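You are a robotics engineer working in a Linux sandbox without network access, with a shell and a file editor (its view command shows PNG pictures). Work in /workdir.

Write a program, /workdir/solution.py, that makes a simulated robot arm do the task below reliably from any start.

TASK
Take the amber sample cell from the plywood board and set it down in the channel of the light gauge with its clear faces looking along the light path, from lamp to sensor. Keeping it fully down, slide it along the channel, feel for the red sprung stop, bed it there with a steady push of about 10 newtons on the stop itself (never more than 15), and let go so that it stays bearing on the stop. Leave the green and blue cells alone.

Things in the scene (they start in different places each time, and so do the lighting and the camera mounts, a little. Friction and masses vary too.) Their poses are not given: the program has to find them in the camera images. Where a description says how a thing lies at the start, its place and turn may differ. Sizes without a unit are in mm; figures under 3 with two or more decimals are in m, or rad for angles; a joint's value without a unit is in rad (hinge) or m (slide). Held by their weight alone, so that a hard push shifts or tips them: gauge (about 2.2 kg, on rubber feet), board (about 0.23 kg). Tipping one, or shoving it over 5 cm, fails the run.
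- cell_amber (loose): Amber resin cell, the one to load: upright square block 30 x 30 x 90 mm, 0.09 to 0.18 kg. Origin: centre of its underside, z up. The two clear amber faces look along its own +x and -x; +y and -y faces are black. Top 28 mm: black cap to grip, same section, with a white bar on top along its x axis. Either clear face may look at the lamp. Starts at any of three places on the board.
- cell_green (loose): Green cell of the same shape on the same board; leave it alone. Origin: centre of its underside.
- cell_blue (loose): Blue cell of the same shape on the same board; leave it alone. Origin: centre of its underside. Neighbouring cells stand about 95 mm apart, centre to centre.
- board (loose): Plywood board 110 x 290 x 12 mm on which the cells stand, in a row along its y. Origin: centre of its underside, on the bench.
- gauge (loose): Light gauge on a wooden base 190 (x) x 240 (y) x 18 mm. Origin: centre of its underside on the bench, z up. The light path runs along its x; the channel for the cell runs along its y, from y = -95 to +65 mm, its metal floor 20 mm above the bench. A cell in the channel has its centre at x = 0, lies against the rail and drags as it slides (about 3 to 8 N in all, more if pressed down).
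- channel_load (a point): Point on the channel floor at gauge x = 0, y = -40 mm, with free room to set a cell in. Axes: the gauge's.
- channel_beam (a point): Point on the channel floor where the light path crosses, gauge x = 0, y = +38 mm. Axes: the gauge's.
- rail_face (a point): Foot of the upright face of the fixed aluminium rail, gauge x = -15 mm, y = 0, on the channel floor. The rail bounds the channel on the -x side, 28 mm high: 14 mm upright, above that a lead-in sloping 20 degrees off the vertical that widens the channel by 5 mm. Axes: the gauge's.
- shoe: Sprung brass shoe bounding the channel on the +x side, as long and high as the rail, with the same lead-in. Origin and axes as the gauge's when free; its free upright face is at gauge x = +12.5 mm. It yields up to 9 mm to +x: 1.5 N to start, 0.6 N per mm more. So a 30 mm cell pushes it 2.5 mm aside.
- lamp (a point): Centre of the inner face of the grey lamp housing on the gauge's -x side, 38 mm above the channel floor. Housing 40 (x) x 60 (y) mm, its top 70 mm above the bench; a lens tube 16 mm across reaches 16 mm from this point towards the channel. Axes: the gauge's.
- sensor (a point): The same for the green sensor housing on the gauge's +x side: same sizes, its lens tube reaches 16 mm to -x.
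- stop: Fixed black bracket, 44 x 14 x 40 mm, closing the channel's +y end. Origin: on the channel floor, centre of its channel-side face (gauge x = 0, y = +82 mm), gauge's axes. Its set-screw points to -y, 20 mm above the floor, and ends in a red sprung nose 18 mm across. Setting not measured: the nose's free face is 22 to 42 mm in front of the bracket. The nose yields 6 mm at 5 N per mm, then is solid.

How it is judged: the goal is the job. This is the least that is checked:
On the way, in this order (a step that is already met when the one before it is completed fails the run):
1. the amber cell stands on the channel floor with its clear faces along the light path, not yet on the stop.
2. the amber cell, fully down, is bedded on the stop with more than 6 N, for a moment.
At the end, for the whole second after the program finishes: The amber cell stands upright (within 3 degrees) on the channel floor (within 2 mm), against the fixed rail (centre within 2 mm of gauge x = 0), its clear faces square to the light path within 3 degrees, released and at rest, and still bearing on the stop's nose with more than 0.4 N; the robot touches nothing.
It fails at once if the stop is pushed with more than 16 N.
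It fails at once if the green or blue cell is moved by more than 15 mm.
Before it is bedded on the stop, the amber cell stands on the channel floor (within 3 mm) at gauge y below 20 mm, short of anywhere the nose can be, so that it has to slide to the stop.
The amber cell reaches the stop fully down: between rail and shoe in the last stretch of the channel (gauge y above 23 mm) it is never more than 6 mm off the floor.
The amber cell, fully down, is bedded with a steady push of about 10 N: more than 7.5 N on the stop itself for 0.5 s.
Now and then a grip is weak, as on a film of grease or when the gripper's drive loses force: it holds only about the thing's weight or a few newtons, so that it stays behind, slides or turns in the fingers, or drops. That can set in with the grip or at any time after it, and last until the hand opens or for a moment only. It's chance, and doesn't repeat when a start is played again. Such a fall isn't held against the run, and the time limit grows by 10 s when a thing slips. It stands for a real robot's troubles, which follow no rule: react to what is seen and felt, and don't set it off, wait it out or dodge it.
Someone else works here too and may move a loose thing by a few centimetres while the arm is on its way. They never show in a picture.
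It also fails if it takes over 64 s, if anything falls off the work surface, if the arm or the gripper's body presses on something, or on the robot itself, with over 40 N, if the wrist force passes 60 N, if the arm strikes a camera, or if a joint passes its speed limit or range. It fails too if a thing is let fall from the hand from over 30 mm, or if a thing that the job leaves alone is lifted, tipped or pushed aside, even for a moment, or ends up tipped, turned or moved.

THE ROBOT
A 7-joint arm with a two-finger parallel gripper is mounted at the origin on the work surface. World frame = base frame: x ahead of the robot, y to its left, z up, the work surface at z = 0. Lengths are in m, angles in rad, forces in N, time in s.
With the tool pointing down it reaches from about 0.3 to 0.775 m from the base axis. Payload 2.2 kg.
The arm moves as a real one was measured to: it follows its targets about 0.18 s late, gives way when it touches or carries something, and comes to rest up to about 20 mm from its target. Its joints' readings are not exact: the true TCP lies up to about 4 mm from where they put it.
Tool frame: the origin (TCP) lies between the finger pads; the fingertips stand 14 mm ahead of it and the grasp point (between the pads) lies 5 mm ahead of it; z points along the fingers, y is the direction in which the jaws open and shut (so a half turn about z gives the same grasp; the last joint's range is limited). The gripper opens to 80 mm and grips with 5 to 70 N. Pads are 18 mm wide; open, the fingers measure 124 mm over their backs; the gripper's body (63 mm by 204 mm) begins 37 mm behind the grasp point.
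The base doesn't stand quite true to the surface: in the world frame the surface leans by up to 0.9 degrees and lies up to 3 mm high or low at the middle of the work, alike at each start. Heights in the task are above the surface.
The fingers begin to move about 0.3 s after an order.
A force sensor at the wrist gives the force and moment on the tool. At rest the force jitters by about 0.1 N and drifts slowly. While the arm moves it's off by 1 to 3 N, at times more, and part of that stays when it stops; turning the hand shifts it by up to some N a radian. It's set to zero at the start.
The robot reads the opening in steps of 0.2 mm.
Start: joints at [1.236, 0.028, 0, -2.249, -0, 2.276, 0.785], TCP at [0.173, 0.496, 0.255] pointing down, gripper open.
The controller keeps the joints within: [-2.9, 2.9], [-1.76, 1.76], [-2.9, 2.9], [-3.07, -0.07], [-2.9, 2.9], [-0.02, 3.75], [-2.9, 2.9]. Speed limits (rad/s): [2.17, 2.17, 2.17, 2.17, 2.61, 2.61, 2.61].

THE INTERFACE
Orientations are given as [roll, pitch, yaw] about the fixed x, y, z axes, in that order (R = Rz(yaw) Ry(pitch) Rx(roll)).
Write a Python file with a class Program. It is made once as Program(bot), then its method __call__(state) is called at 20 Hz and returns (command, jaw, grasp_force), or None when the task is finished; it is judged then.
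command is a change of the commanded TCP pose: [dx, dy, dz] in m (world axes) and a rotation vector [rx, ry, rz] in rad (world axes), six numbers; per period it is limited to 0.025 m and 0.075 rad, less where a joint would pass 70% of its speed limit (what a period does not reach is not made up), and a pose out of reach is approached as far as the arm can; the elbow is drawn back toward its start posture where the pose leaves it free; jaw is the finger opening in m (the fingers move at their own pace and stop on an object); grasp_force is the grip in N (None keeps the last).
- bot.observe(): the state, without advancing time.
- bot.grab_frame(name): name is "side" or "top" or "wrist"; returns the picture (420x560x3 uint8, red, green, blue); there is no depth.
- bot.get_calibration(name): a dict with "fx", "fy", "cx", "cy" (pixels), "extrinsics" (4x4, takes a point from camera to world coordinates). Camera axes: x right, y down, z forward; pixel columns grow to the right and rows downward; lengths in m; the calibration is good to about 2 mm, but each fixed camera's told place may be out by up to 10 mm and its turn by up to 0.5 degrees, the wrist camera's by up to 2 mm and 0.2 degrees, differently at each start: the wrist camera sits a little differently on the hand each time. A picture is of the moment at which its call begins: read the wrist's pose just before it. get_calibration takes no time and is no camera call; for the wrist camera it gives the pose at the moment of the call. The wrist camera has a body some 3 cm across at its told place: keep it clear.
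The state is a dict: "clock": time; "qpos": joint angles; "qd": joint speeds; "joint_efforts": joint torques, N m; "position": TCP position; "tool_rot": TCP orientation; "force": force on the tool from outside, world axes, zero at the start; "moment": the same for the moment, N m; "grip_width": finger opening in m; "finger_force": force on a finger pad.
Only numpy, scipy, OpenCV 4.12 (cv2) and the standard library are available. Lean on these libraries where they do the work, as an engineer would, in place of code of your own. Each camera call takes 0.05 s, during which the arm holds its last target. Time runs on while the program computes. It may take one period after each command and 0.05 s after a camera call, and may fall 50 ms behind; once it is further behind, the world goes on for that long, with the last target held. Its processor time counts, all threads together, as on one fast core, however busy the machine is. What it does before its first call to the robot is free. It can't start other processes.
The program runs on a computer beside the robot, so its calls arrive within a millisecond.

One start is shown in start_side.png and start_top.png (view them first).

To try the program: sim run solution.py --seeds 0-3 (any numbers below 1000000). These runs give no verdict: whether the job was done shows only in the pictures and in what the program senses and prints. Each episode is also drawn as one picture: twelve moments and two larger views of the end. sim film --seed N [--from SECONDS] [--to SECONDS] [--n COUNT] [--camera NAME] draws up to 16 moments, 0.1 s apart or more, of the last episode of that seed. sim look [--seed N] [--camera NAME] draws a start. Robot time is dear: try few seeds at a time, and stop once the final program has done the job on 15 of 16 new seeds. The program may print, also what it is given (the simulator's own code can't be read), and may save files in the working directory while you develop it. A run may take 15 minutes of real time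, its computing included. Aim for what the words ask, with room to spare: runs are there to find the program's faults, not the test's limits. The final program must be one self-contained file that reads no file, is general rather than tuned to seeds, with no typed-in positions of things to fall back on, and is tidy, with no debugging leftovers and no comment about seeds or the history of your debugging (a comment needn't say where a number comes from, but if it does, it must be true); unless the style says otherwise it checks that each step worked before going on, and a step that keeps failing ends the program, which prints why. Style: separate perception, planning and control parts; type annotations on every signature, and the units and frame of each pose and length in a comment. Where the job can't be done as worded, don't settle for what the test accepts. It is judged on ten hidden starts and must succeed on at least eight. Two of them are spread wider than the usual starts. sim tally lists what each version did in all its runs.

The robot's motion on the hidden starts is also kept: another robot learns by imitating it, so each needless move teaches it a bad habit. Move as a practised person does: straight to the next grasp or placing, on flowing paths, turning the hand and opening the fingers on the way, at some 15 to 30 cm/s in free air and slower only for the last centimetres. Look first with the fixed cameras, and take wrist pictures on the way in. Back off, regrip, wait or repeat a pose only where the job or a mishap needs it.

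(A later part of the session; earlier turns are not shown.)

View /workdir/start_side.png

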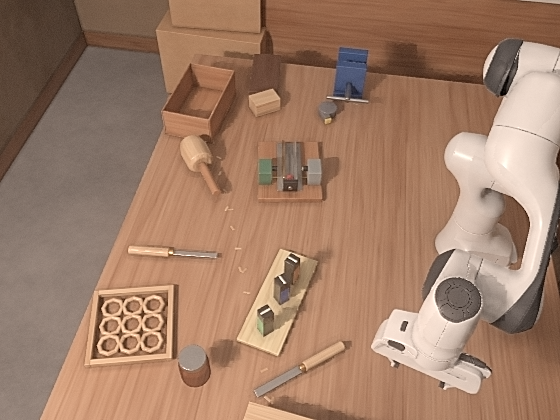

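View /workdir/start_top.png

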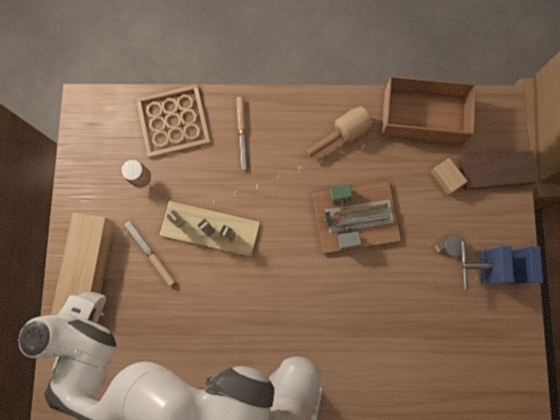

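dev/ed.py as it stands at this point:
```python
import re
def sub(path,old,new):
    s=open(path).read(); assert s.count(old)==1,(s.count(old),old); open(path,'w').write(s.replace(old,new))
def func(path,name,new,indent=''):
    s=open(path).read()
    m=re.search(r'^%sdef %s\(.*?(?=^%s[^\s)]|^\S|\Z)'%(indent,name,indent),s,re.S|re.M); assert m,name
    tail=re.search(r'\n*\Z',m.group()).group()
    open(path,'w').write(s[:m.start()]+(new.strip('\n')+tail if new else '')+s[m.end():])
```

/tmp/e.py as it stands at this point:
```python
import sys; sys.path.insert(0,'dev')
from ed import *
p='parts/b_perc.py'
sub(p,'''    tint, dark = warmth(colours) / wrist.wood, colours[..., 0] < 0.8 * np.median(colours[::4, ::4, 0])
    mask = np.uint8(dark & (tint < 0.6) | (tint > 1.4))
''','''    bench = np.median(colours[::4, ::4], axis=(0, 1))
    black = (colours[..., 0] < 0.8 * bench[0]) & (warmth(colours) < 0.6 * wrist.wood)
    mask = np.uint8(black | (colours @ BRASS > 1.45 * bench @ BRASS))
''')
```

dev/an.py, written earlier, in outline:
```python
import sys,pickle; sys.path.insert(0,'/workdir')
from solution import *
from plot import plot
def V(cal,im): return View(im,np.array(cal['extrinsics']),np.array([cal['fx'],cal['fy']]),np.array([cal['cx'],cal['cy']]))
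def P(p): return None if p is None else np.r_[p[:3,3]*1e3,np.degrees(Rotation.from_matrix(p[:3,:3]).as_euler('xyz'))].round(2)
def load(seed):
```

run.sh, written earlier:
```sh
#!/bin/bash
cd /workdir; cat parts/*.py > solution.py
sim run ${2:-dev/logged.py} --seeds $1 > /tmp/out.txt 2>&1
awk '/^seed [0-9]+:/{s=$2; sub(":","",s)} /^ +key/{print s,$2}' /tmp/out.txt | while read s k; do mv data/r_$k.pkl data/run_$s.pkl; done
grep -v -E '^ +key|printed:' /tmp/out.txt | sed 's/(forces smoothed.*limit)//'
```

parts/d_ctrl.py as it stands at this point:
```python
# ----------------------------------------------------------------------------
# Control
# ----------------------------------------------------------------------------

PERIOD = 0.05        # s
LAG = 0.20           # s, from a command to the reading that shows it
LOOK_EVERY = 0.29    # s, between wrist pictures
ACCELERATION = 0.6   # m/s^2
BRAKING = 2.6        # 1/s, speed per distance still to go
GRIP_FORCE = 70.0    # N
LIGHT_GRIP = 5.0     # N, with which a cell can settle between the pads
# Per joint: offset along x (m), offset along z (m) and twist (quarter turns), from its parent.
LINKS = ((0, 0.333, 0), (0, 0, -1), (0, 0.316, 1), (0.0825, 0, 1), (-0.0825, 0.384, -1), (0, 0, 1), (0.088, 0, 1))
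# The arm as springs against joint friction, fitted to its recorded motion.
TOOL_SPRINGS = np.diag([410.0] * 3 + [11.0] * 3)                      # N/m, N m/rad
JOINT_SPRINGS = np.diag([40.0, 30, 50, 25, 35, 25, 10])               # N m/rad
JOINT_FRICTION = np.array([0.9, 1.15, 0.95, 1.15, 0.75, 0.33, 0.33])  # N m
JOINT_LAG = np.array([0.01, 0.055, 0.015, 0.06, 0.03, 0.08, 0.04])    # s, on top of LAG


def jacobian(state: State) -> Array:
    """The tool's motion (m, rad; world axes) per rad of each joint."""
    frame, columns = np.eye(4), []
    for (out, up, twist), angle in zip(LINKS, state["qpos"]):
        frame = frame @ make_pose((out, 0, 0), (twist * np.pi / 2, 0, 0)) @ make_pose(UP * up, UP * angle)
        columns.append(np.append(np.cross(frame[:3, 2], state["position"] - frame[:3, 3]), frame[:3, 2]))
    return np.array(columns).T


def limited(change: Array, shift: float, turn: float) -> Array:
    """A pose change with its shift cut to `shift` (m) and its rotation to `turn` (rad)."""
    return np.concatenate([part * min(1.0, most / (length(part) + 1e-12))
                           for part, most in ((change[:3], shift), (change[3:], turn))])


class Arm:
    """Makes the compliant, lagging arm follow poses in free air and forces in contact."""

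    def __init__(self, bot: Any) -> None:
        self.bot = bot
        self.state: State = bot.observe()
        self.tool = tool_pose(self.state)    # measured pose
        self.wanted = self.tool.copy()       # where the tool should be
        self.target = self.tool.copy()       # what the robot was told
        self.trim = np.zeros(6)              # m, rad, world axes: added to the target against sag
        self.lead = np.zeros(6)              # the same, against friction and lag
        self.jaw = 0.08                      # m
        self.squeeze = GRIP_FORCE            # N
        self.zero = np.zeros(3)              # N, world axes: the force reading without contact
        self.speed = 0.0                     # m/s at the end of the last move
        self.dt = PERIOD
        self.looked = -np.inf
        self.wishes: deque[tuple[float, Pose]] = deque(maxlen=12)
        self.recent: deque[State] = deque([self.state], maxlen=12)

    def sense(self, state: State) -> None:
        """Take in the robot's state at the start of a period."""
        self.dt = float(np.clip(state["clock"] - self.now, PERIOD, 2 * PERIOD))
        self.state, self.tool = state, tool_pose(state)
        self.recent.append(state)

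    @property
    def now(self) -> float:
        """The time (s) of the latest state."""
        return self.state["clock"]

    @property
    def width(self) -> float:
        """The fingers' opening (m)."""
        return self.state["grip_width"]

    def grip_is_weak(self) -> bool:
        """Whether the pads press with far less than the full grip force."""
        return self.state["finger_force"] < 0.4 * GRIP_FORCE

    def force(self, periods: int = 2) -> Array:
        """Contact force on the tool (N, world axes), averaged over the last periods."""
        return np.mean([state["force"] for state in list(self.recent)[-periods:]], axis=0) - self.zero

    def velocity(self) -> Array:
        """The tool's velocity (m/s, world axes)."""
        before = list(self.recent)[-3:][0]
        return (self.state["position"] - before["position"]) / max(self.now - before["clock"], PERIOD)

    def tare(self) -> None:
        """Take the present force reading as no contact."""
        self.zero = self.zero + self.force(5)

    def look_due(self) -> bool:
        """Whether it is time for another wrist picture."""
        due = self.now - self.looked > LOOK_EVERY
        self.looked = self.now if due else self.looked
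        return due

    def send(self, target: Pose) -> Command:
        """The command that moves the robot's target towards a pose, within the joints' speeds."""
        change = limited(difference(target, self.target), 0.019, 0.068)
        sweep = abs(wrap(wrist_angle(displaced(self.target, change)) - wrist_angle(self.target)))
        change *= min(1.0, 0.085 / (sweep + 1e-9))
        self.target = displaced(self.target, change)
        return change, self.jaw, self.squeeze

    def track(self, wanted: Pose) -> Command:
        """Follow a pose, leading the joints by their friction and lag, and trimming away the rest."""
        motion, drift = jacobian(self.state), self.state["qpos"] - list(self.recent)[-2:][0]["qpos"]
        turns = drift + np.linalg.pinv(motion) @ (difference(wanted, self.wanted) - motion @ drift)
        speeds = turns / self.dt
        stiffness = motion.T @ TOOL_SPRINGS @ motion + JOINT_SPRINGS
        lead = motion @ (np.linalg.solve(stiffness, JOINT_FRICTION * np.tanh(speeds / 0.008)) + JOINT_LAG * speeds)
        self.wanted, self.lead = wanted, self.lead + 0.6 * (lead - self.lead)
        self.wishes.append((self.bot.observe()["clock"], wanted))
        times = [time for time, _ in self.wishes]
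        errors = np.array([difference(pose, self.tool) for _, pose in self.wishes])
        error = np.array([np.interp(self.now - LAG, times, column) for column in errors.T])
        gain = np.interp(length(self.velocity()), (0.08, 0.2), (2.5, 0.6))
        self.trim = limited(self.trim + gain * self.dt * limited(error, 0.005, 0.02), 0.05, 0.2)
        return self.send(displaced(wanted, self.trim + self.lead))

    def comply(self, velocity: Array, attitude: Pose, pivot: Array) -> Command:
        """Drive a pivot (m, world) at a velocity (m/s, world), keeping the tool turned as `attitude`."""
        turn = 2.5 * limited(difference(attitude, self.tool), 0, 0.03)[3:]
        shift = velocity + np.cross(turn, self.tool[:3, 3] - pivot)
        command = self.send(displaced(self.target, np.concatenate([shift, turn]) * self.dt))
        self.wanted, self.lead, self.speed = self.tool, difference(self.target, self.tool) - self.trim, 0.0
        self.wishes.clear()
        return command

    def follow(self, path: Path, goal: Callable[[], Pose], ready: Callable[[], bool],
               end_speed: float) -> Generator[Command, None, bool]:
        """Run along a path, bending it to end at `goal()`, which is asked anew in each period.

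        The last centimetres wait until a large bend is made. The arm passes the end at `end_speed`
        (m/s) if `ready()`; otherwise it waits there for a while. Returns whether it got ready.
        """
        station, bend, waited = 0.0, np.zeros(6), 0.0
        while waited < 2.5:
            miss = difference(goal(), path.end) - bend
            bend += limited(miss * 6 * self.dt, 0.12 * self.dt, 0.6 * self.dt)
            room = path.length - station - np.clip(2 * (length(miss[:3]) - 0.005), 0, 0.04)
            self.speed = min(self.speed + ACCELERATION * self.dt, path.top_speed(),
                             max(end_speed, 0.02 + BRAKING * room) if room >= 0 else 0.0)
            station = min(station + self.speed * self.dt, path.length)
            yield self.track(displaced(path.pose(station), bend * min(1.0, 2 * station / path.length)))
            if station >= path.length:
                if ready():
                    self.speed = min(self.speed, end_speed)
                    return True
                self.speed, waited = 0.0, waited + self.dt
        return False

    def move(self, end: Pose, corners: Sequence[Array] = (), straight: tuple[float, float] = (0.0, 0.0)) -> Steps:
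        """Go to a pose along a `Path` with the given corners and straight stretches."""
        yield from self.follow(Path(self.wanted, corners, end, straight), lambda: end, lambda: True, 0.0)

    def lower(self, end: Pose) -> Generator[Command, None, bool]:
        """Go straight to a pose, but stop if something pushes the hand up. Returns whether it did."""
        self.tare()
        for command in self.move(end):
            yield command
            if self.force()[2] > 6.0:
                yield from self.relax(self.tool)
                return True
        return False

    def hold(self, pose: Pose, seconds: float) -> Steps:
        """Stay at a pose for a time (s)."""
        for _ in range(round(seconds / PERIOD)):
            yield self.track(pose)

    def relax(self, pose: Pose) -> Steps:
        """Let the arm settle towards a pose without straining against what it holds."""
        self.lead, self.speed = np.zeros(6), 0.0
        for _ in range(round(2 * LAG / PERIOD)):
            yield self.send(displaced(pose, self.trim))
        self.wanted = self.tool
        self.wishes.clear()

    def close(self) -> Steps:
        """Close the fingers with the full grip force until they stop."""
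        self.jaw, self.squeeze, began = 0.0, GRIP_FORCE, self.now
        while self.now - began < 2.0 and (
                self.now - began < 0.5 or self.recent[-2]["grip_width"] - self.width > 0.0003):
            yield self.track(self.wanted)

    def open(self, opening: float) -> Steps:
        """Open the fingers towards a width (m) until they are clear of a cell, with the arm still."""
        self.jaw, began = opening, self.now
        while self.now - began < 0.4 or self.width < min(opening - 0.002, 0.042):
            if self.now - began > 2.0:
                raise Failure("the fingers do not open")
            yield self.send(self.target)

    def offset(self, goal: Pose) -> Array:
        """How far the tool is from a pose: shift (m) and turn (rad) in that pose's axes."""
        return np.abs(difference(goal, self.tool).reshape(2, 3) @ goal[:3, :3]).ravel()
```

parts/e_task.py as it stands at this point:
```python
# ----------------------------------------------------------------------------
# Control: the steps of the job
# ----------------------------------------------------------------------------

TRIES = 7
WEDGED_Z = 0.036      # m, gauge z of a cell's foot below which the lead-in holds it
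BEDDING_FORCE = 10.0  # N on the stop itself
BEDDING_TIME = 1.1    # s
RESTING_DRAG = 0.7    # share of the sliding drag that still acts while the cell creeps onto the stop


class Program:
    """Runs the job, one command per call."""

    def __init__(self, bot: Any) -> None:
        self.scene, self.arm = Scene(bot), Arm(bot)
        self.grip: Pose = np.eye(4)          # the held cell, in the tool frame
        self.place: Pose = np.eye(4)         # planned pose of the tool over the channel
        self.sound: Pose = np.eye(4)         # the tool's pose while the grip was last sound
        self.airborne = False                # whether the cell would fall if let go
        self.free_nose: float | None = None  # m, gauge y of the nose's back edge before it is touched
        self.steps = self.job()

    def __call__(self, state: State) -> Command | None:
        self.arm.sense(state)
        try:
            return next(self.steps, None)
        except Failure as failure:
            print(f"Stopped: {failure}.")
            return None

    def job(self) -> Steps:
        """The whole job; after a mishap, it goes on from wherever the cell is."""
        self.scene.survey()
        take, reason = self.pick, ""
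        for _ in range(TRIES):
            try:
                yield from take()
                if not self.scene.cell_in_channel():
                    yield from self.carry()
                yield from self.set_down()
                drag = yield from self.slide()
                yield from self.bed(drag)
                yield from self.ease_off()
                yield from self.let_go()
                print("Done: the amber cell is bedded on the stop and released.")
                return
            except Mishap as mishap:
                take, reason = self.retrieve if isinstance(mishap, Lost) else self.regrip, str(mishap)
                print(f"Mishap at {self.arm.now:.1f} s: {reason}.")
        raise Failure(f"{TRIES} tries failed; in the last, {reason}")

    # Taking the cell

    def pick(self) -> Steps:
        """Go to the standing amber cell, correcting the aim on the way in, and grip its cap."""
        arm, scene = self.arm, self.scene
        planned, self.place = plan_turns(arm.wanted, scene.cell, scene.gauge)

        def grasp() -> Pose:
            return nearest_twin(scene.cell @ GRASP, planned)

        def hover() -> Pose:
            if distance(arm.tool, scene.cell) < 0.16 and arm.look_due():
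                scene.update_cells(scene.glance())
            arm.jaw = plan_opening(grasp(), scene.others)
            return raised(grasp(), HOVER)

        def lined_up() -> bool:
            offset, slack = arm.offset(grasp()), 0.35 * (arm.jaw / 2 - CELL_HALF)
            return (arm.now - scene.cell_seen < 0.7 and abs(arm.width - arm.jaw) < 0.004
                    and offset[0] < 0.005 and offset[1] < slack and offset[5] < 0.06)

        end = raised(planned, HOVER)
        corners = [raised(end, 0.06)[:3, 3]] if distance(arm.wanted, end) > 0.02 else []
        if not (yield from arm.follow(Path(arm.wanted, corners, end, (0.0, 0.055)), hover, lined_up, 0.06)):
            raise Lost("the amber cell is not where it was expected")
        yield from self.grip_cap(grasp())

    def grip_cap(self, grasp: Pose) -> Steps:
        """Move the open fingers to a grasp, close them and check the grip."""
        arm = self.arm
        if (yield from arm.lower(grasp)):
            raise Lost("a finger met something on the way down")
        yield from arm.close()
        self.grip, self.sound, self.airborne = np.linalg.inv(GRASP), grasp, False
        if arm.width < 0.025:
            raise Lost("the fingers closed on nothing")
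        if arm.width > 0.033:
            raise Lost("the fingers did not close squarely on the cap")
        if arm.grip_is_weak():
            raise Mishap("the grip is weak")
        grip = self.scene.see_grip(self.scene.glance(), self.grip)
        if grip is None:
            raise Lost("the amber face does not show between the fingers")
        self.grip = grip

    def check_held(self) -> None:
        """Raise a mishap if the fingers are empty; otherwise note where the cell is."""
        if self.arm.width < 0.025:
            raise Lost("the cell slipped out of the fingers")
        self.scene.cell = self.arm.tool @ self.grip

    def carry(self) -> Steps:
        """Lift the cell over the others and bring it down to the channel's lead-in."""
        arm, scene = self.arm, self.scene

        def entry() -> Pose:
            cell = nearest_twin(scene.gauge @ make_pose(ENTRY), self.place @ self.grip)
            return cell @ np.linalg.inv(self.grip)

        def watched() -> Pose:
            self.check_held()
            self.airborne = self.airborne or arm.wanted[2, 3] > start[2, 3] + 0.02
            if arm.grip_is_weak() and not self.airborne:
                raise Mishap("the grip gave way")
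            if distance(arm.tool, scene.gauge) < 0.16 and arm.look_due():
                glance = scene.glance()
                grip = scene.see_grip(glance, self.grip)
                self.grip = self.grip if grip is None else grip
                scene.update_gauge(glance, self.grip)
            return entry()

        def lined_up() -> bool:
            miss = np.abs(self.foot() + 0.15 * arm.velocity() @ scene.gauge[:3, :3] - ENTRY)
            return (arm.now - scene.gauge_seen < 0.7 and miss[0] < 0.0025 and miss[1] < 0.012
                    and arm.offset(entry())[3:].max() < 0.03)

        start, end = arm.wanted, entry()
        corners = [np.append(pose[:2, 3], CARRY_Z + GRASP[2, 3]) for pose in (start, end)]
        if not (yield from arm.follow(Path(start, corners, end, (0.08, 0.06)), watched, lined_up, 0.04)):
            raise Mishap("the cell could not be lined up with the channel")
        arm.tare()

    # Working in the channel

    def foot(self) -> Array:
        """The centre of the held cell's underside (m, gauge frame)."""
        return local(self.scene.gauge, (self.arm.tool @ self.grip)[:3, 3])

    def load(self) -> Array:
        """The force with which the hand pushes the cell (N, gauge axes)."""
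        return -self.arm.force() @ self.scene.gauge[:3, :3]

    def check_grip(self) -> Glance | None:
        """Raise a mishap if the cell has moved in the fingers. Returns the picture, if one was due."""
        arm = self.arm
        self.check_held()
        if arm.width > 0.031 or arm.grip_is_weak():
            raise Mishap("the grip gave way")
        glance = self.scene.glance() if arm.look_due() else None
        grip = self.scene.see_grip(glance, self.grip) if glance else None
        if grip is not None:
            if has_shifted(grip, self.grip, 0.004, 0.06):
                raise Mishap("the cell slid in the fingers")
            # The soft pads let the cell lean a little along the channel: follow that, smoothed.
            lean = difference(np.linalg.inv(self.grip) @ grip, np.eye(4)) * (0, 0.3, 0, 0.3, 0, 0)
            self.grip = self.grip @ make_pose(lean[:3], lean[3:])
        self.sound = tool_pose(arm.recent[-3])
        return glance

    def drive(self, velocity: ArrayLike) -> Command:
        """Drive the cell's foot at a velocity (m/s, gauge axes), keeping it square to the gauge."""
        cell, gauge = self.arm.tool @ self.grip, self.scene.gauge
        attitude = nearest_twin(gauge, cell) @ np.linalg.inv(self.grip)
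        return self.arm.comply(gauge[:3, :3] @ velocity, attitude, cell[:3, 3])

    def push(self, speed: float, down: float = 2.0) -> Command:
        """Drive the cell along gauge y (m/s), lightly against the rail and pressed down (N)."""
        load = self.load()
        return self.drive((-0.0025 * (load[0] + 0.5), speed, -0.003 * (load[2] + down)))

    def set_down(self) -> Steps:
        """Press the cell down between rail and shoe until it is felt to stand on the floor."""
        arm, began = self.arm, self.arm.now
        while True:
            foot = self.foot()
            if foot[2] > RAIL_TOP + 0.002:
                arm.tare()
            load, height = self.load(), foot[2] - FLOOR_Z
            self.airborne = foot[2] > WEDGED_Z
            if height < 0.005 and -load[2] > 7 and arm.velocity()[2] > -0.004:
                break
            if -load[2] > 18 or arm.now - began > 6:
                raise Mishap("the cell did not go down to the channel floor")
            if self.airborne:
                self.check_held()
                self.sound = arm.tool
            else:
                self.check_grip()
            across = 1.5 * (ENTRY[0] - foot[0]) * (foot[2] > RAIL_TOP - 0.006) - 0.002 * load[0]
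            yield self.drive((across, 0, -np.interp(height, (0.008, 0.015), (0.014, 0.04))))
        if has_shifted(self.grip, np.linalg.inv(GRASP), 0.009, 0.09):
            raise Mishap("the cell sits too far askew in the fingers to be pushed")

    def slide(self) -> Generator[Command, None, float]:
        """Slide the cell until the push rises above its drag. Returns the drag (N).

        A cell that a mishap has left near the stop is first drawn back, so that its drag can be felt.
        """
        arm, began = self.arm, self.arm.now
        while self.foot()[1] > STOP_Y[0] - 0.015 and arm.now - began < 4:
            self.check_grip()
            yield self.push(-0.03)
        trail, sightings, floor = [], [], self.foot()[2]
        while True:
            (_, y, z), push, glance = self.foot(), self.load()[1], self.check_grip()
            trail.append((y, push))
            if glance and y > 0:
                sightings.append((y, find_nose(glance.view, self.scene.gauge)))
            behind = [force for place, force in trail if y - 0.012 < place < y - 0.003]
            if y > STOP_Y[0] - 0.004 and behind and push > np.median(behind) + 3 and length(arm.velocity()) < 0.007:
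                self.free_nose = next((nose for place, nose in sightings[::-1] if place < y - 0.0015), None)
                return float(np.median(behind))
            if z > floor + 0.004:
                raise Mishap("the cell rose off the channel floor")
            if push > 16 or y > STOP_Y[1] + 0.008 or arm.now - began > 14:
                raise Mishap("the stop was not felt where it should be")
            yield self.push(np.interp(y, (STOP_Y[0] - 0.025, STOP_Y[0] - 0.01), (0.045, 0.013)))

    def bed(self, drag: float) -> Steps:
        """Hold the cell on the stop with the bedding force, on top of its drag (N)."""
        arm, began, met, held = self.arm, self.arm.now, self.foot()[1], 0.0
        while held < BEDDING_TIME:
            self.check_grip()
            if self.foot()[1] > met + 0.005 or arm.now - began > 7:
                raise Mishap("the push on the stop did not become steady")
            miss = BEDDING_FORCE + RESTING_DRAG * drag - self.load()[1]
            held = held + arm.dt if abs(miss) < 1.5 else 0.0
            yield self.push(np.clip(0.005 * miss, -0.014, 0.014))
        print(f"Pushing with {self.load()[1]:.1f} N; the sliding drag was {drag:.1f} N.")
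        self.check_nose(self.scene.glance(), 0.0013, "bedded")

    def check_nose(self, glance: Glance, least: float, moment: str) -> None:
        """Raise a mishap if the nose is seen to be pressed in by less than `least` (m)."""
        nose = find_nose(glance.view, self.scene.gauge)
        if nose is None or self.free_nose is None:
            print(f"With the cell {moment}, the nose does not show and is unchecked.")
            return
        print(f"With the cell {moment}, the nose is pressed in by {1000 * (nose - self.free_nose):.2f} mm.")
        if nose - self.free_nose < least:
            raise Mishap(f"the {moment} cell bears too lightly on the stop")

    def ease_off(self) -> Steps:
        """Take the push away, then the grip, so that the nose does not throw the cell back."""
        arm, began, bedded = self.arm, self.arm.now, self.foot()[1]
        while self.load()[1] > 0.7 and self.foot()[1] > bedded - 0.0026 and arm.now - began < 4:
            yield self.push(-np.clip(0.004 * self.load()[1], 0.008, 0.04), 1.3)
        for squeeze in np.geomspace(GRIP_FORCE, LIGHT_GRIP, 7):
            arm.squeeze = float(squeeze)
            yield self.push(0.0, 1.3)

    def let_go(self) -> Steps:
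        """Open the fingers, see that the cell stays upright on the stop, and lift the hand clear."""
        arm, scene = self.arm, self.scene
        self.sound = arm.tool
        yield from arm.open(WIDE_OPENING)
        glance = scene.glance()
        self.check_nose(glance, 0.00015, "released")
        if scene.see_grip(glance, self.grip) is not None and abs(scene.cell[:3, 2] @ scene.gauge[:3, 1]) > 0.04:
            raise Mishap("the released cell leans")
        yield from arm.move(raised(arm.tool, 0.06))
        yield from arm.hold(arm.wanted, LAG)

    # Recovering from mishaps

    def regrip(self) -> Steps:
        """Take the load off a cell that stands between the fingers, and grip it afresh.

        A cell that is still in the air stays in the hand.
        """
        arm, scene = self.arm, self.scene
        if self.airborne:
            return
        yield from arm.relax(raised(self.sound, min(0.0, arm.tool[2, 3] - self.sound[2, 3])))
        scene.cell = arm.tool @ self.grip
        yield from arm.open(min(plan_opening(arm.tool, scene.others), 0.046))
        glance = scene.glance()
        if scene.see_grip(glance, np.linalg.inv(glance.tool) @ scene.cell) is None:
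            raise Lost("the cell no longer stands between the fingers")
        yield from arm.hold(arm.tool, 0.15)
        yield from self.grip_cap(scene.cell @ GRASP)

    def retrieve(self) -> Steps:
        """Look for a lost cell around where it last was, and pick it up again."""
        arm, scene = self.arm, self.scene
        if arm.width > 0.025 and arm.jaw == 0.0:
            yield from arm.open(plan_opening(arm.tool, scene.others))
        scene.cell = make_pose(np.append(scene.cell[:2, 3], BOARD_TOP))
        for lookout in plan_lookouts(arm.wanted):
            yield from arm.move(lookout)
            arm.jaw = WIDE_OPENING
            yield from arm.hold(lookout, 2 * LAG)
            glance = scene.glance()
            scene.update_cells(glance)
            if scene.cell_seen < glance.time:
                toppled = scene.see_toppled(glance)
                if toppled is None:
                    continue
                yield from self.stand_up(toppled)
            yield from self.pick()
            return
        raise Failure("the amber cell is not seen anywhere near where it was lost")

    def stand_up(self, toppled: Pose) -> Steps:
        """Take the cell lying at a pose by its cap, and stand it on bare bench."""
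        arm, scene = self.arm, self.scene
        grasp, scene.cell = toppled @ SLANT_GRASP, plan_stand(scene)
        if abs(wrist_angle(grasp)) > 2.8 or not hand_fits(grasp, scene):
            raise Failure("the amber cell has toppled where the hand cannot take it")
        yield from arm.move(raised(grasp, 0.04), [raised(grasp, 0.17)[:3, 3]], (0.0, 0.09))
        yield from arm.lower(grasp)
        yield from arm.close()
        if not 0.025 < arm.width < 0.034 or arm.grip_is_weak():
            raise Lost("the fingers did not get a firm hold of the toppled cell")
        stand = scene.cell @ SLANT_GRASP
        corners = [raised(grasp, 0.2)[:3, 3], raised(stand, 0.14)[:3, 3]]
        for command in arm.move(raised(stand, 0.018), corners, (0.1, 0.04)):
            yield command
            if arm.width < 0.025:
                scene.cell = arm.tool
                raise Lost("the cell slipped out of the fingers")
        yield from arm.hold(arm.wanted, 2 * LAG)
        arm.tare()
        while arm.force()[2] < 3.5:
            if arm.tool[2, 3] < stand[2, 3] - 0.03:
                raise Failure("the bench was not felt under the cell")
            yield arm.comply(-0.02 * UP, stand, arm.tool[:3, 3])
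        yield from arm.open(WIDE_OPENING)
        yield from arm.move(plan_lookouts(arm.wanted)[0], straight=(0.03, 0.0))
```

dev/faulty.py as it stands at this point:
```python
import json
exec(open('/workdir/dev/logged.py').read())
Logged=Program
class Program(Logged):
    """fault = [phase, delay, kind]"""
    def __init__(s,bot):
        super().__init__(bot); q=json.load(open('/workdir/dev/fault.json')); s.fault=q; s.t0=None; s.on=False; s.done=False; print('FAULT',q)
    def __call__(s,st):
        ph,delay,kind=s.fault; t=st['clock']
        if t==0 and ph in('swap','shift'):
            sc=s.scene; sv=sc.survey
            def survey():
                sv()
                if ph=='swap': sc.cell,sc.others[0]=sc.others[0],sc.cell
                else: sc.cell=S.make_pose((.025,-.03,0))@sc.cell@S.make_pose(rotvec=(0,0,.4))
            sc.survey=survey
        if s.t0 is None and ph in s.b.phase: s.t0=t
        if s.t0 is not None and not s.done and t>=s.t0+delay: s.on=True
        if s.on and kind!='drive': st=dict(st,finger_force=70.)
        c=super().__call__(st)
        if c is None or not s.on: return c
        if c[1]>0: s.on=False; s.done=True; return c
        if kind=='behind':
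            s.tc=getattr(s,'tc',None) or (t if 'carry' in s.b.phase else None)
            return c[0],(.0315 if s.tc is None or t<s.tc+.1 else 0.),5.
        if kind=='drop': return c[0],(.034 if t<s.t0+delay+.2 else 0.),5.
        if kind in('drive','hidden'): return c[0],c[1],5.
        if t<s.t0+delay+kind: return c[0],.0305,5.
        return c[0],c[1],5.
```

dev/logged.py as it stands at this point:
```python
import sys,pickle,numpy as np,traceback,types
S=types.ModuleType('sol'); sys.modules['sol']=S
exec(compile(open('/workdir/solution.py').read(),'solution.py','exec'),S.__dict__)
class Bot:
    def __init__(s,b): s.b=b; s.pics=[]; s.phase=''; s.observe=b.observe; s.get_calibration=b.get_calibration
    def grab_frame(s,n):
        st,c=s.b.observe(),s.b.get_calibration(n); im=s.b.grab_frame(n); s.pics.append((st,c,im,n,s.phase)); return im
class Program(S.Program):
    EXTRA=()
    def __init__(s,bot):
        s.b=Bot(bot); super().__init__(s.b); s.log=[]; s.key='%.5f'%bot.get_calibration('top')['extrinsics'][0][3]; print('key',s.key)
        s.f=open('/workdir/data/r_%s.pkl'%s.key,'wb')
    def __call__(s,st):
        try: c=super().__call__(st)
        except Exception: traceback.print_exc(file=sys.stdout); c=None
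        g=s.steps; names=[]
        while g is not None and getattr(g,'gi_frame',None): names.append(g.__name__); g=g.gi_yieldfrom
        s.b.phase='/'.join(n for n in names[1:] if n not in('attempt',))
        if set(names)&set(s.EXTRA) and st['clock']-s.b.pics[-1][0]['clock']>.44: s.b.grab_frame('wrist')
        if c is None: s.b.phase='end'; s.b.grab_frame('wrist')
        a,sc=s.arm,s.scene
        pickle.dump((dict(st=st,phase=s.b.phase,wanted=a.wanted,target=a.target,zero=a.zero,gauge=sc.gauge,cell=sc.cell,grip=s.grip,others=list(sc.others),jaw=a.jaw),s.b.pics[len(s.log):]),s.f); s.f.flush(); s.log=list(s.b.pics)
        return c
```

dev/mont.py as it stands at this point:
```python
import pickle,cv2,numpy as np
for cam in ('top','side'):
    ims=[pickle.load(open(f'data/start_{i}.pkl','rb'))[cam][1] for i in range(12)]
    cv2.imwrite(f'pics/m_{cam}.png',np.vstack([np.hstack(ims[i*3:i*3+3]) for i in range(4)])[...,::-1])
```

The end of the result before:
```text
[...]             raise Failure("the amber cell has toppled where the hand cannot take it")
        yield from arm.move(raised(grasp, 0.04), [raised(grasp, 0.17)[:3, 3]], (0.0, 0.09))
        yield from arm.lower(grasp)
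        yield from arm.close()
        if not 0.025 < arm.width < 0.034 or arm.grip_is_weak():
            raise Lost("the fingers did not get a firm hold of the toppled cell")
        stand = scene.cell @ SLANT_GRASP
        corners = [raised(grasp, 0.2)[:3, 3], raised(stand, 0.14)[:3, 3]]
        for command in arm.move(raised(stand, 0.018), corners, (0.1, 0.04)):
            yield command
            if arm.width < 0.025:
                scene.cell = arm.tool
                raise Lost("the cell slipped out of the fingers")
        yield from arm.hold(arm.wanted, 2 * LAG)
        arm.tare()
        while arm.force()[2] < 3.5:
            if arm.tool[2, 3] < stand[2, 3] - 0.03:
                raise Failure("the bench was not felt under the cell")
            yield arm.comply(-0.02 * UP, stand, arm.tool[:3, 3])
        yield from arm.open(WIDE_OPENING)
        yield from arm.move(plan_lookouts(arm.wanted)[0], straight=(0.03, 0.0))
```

```bash
cd /workdir; cat > /tmp/e.py <<'E'
import sys; sys.path.insert(0,'dev')
from ed import *
p='parts/d_ctrl.py'
func(p,'follow','''
    def follow(self, path: Path, goal: Callable[[], Pose], ready: Callable[[], bool],
               end_speed: float) -> Generator[Command, None, bool]:
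        """Run along a path, bending it to end at `goal()`, which is asked anew in each period.

        The last centimetres wait until a large bend is made. The arm passes the end at `end_speed`
        (m/s) if `ready()`; otherwise it waits there for a while. Returns whether it got ready.
        """
        station, bend, waited = 0.0, np.zeros(6), 0.0
        while waited < 3.0:
            miss = (difference(goal(), path.end) - bend) * (station >= path.turning[0])
            bend += limited(miss * 6 * self.dt, 0.12 * self.dt, 0.6 * self.dt)
            room = path.length - station - np.clip(2 * (length(miss[:3]) - 0.005), 0, 0.04)
            if room > 0:
                self.speed = min(self.speed + ACCELERATION * self.dt, path.top_speed(),
                                 max(end_speed, 0.02 + BRAKING * room))
            else:
                self.speed, waited = 0.0, waited + self.dt
            station = min(station + self.speed * self.dt, path.length)
            yield self.track(displaced(path.pose(station), bend))
            if station >= path.length and ready():
                self.speed = min(self.speed, end_speed)
                return True
        return False
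''','    ')
sub(p,'# The arm as springs against joint friction, fitted to its recorded motion.','# A model of the arm as springs that pull against joint friction.')
sub(p,'''        self.dt = PERIOD
        self.looked = -np.inf
        self.wishes: deque[tuple[float, Pose]] = deque(maxlen=12)
        self.recent: deque[State] = deque([self.state], maxlen=12)
''','''        self.dt = PERIOD                     # s, length of the last period
        self.looked = -np.inf                # s, when a wrist picture was last due
        self.wishes: deque[tuple[float, Pose]] = deque(maxlen=12)  # recent times (s) and wanted poses
        self.recent: deque[State] = deque([self.state] * 5, maxlen=5)
''')
sub(p,'list(self.recent)[-3:][0]','self.recent[-3]'); sub(p,'list(self.recent)[-2:][0]','self.recent[-2]')
sub(p,'# Control\n','# Control: the arm\n')
p='parts/e_task.py'
sub(p,'height < 0.005 and','height < 0.007 and')
sub(p,'''            if y > STOP_Y[0] - 0.004 and behind and push > np.median(behind) + 3 and length(arm.velocity()) < 0.007:
''','''            stalled = y > STOP_Y[0] - 0.004 and length(arm.velocity()) < 0.007
            if stalled and behind and push > np.median(behind) + 3:
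''')
sub(p,'''                take, reason = self.retrieve if isinstance(mishap, Lost) else self.regrip, str(mishap)
''','''                take = self.retrieve if isinstance(mishap, Lost) else self.regrip
                reason = str(mishap)
''')
sub('dev/logged.py',"s.b.phase='end'; s.b.grab_frame('wrist')","s.b.phase='end'; s.b.grab_frame('side'); s.b.grab_frame('wrist')")
open('dev/stats.py','a').write('''    a,z=V(*pics[1][1:3]),V(*pics[-2][1:3]); out=[]
    for o in L[c]['others']:
        q=[[fit_cell(w,k,CAP_EDGES,[],(.005,.005,1e-5,1e-5,1e-5,.2),(2,2))[0] for k in find_caps(w,o[:3,3],(.04,.04),1)] for w in(a,z)]
        out.append('%.1f'%(1e3*distance(q[0][0],q[1][0])) if q[0] and q[1] else '-')
    print('     others moved mm',out,'rise %.1f'%np.ptp(foot[m('slide'),2]),'vmax %.2f'%v.max())
''')
E
python3 /tmp/e.py; dev/run.sh 30-35 | grep -v -E 'drawn|Done'; python3 dev/stats.py 30 31 32 33 34 35; python3 - <<'E'
import sys; sys.path.insert(0,'dev')
from an import *
o=[]
for i in range(24):
    d=pickle.load(open(f'data/start_{i}.pkl','rb')); c=find_cells(V(*d['top']),V(*d['side'])); tk=np.linspace(-.015,.015,16)
    for k in range(3):
        p=local(c[k]@GRASP,np.vstack([transform(x,grid(tk,tk,.09)) for j,x in enumerate(c) if j!=k])); o.append(np.abs(p[abs(p[:,0])<.012,1]).min(initial=1)*1e3)
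print(np.sort(o)[:10])
E
```

```text
seed 30: ran (13.8 s)
  peaks : {'wrist_N': 2.49, 'joint_speed': 0.64}
    Mishap at 7.6 s: the amber cell is not where it was expected.
    Stopped: the amber cell is not seen anywhere near where it was lost.
seed 31: ran (21.95 s)
  peaks : {'wrist_N': 13.98, 'joint_speed': 0.32}; upsets: ['gauge was moved 18 mm at 7.7 s']
    Mishap at 3.5 s: the grip gave way.
    Pushing with 14.0 N; the sliding drag was 6.1 N.
    With the cell bedded, the nose is pressed in by 1.89 mm.
    With the cell released, the nose is pressed in by 0.58 mm.
seed 32: ran (17.85 s)
  peaks : {'wrist_N': 13.42, 'joint_speed': 0.36}
    Pushing with 13.8 N; the sliding drag was 5.7 N.
    With the cell bedded, the nose is pressed in by 2.15 mm.
    With the cell released, the nose is pressed in by 0.48 mm.
seed 33: ran (19.4 s)
  peaks : {'wrist_N': 13.55, 'joint_speed': 0.4}; upsets: ['gauge was moved 18 mm at 5.6 s']
    Pushing with 13.7 N; the sliding drag was 5.6 N.
    With the cell bedded, the nose is pressed in by 2.02 mm.
    With the cell released, the nose is pressed in by 0.53 mm.
seed 34: ran (19.45 s)
  peaks : {'wrist_N': 13.6, 'joint_speed': 0.41}
    Pushing with 13.9 N; the sliding drag was 5.8 N.
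    With the cell bedded, the nose is pressed in by 2.16 mm.
    With the cell released, the nose is pressed in by 0.71 mm.
seed 35: ran (20.0 s)
  peaks : {'wrist_N': 13.18, 'joint_speed': 0.28}; upsets: ['gauge was moved 22 mm at 5.7 s']
    Pushing with 13.2 N; the sliding drag was 4.8 N.
    With the cell bedded, the nose is pressed in by 2.12 mm.
    With the cell released, the nose is pressed in by 0.54 mm.
6 run
30 no bed
31 wait 0.00 0.30 grasp [-0.1  1.2 79.5] entry x -1.4 bed [-1.8 43.6 20.8] clear f 31 c 36 end [ 0.6 -0.2 -0. ]
     others moved mm ['0.0', '0.1'] rise 1.2 vmax 0.32
32 wait 0.00 0.00 grasp [ 0.3  1.8 79.2] entry x -1.1 bed [-2.4 34.7 23. ] clear f 49 c 46 end [ 0.4 -0.3 -0.2]
     others moved mm ['0.5', '0.2'] rise 1.1 vmax 0.32
33 wait 0.00 0.15 grasp [ 0.5  0.5 79.4] entry x -2.4 bed [-2.3 35.2 21.6] clear f 53 c 48 end [-0.1 -0.7 -0.1]
     others moved mm ['0.5', '0.2'] rise 0.9 vmax 0.31
34 wait 0.00 0.40 grasp [ 0.8  0.  79.3] entry x -0.9 bed [-1.2 39.4 20.9] clear f 49 c 45 end [ 0.4 -0.5 -0.2]
     others moved mm ['0.0', '0.2'] rise 1.0 vmax 0.32
35 wait 0.00 0.20 grasp [-0.6  0.3 79.7] entry x -0.5 bed [-1.4 40.9 21. ] clear f 17 c 26 end [ 0.5 -0.7 -0.2]
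     others moved mm ['0.1', '0.0'] rise 1.2 vmax 0.31
[45.59 50.05 51.14 57.86 63.1  63.53 66.29 67.88 73.1  74.3 ]
```

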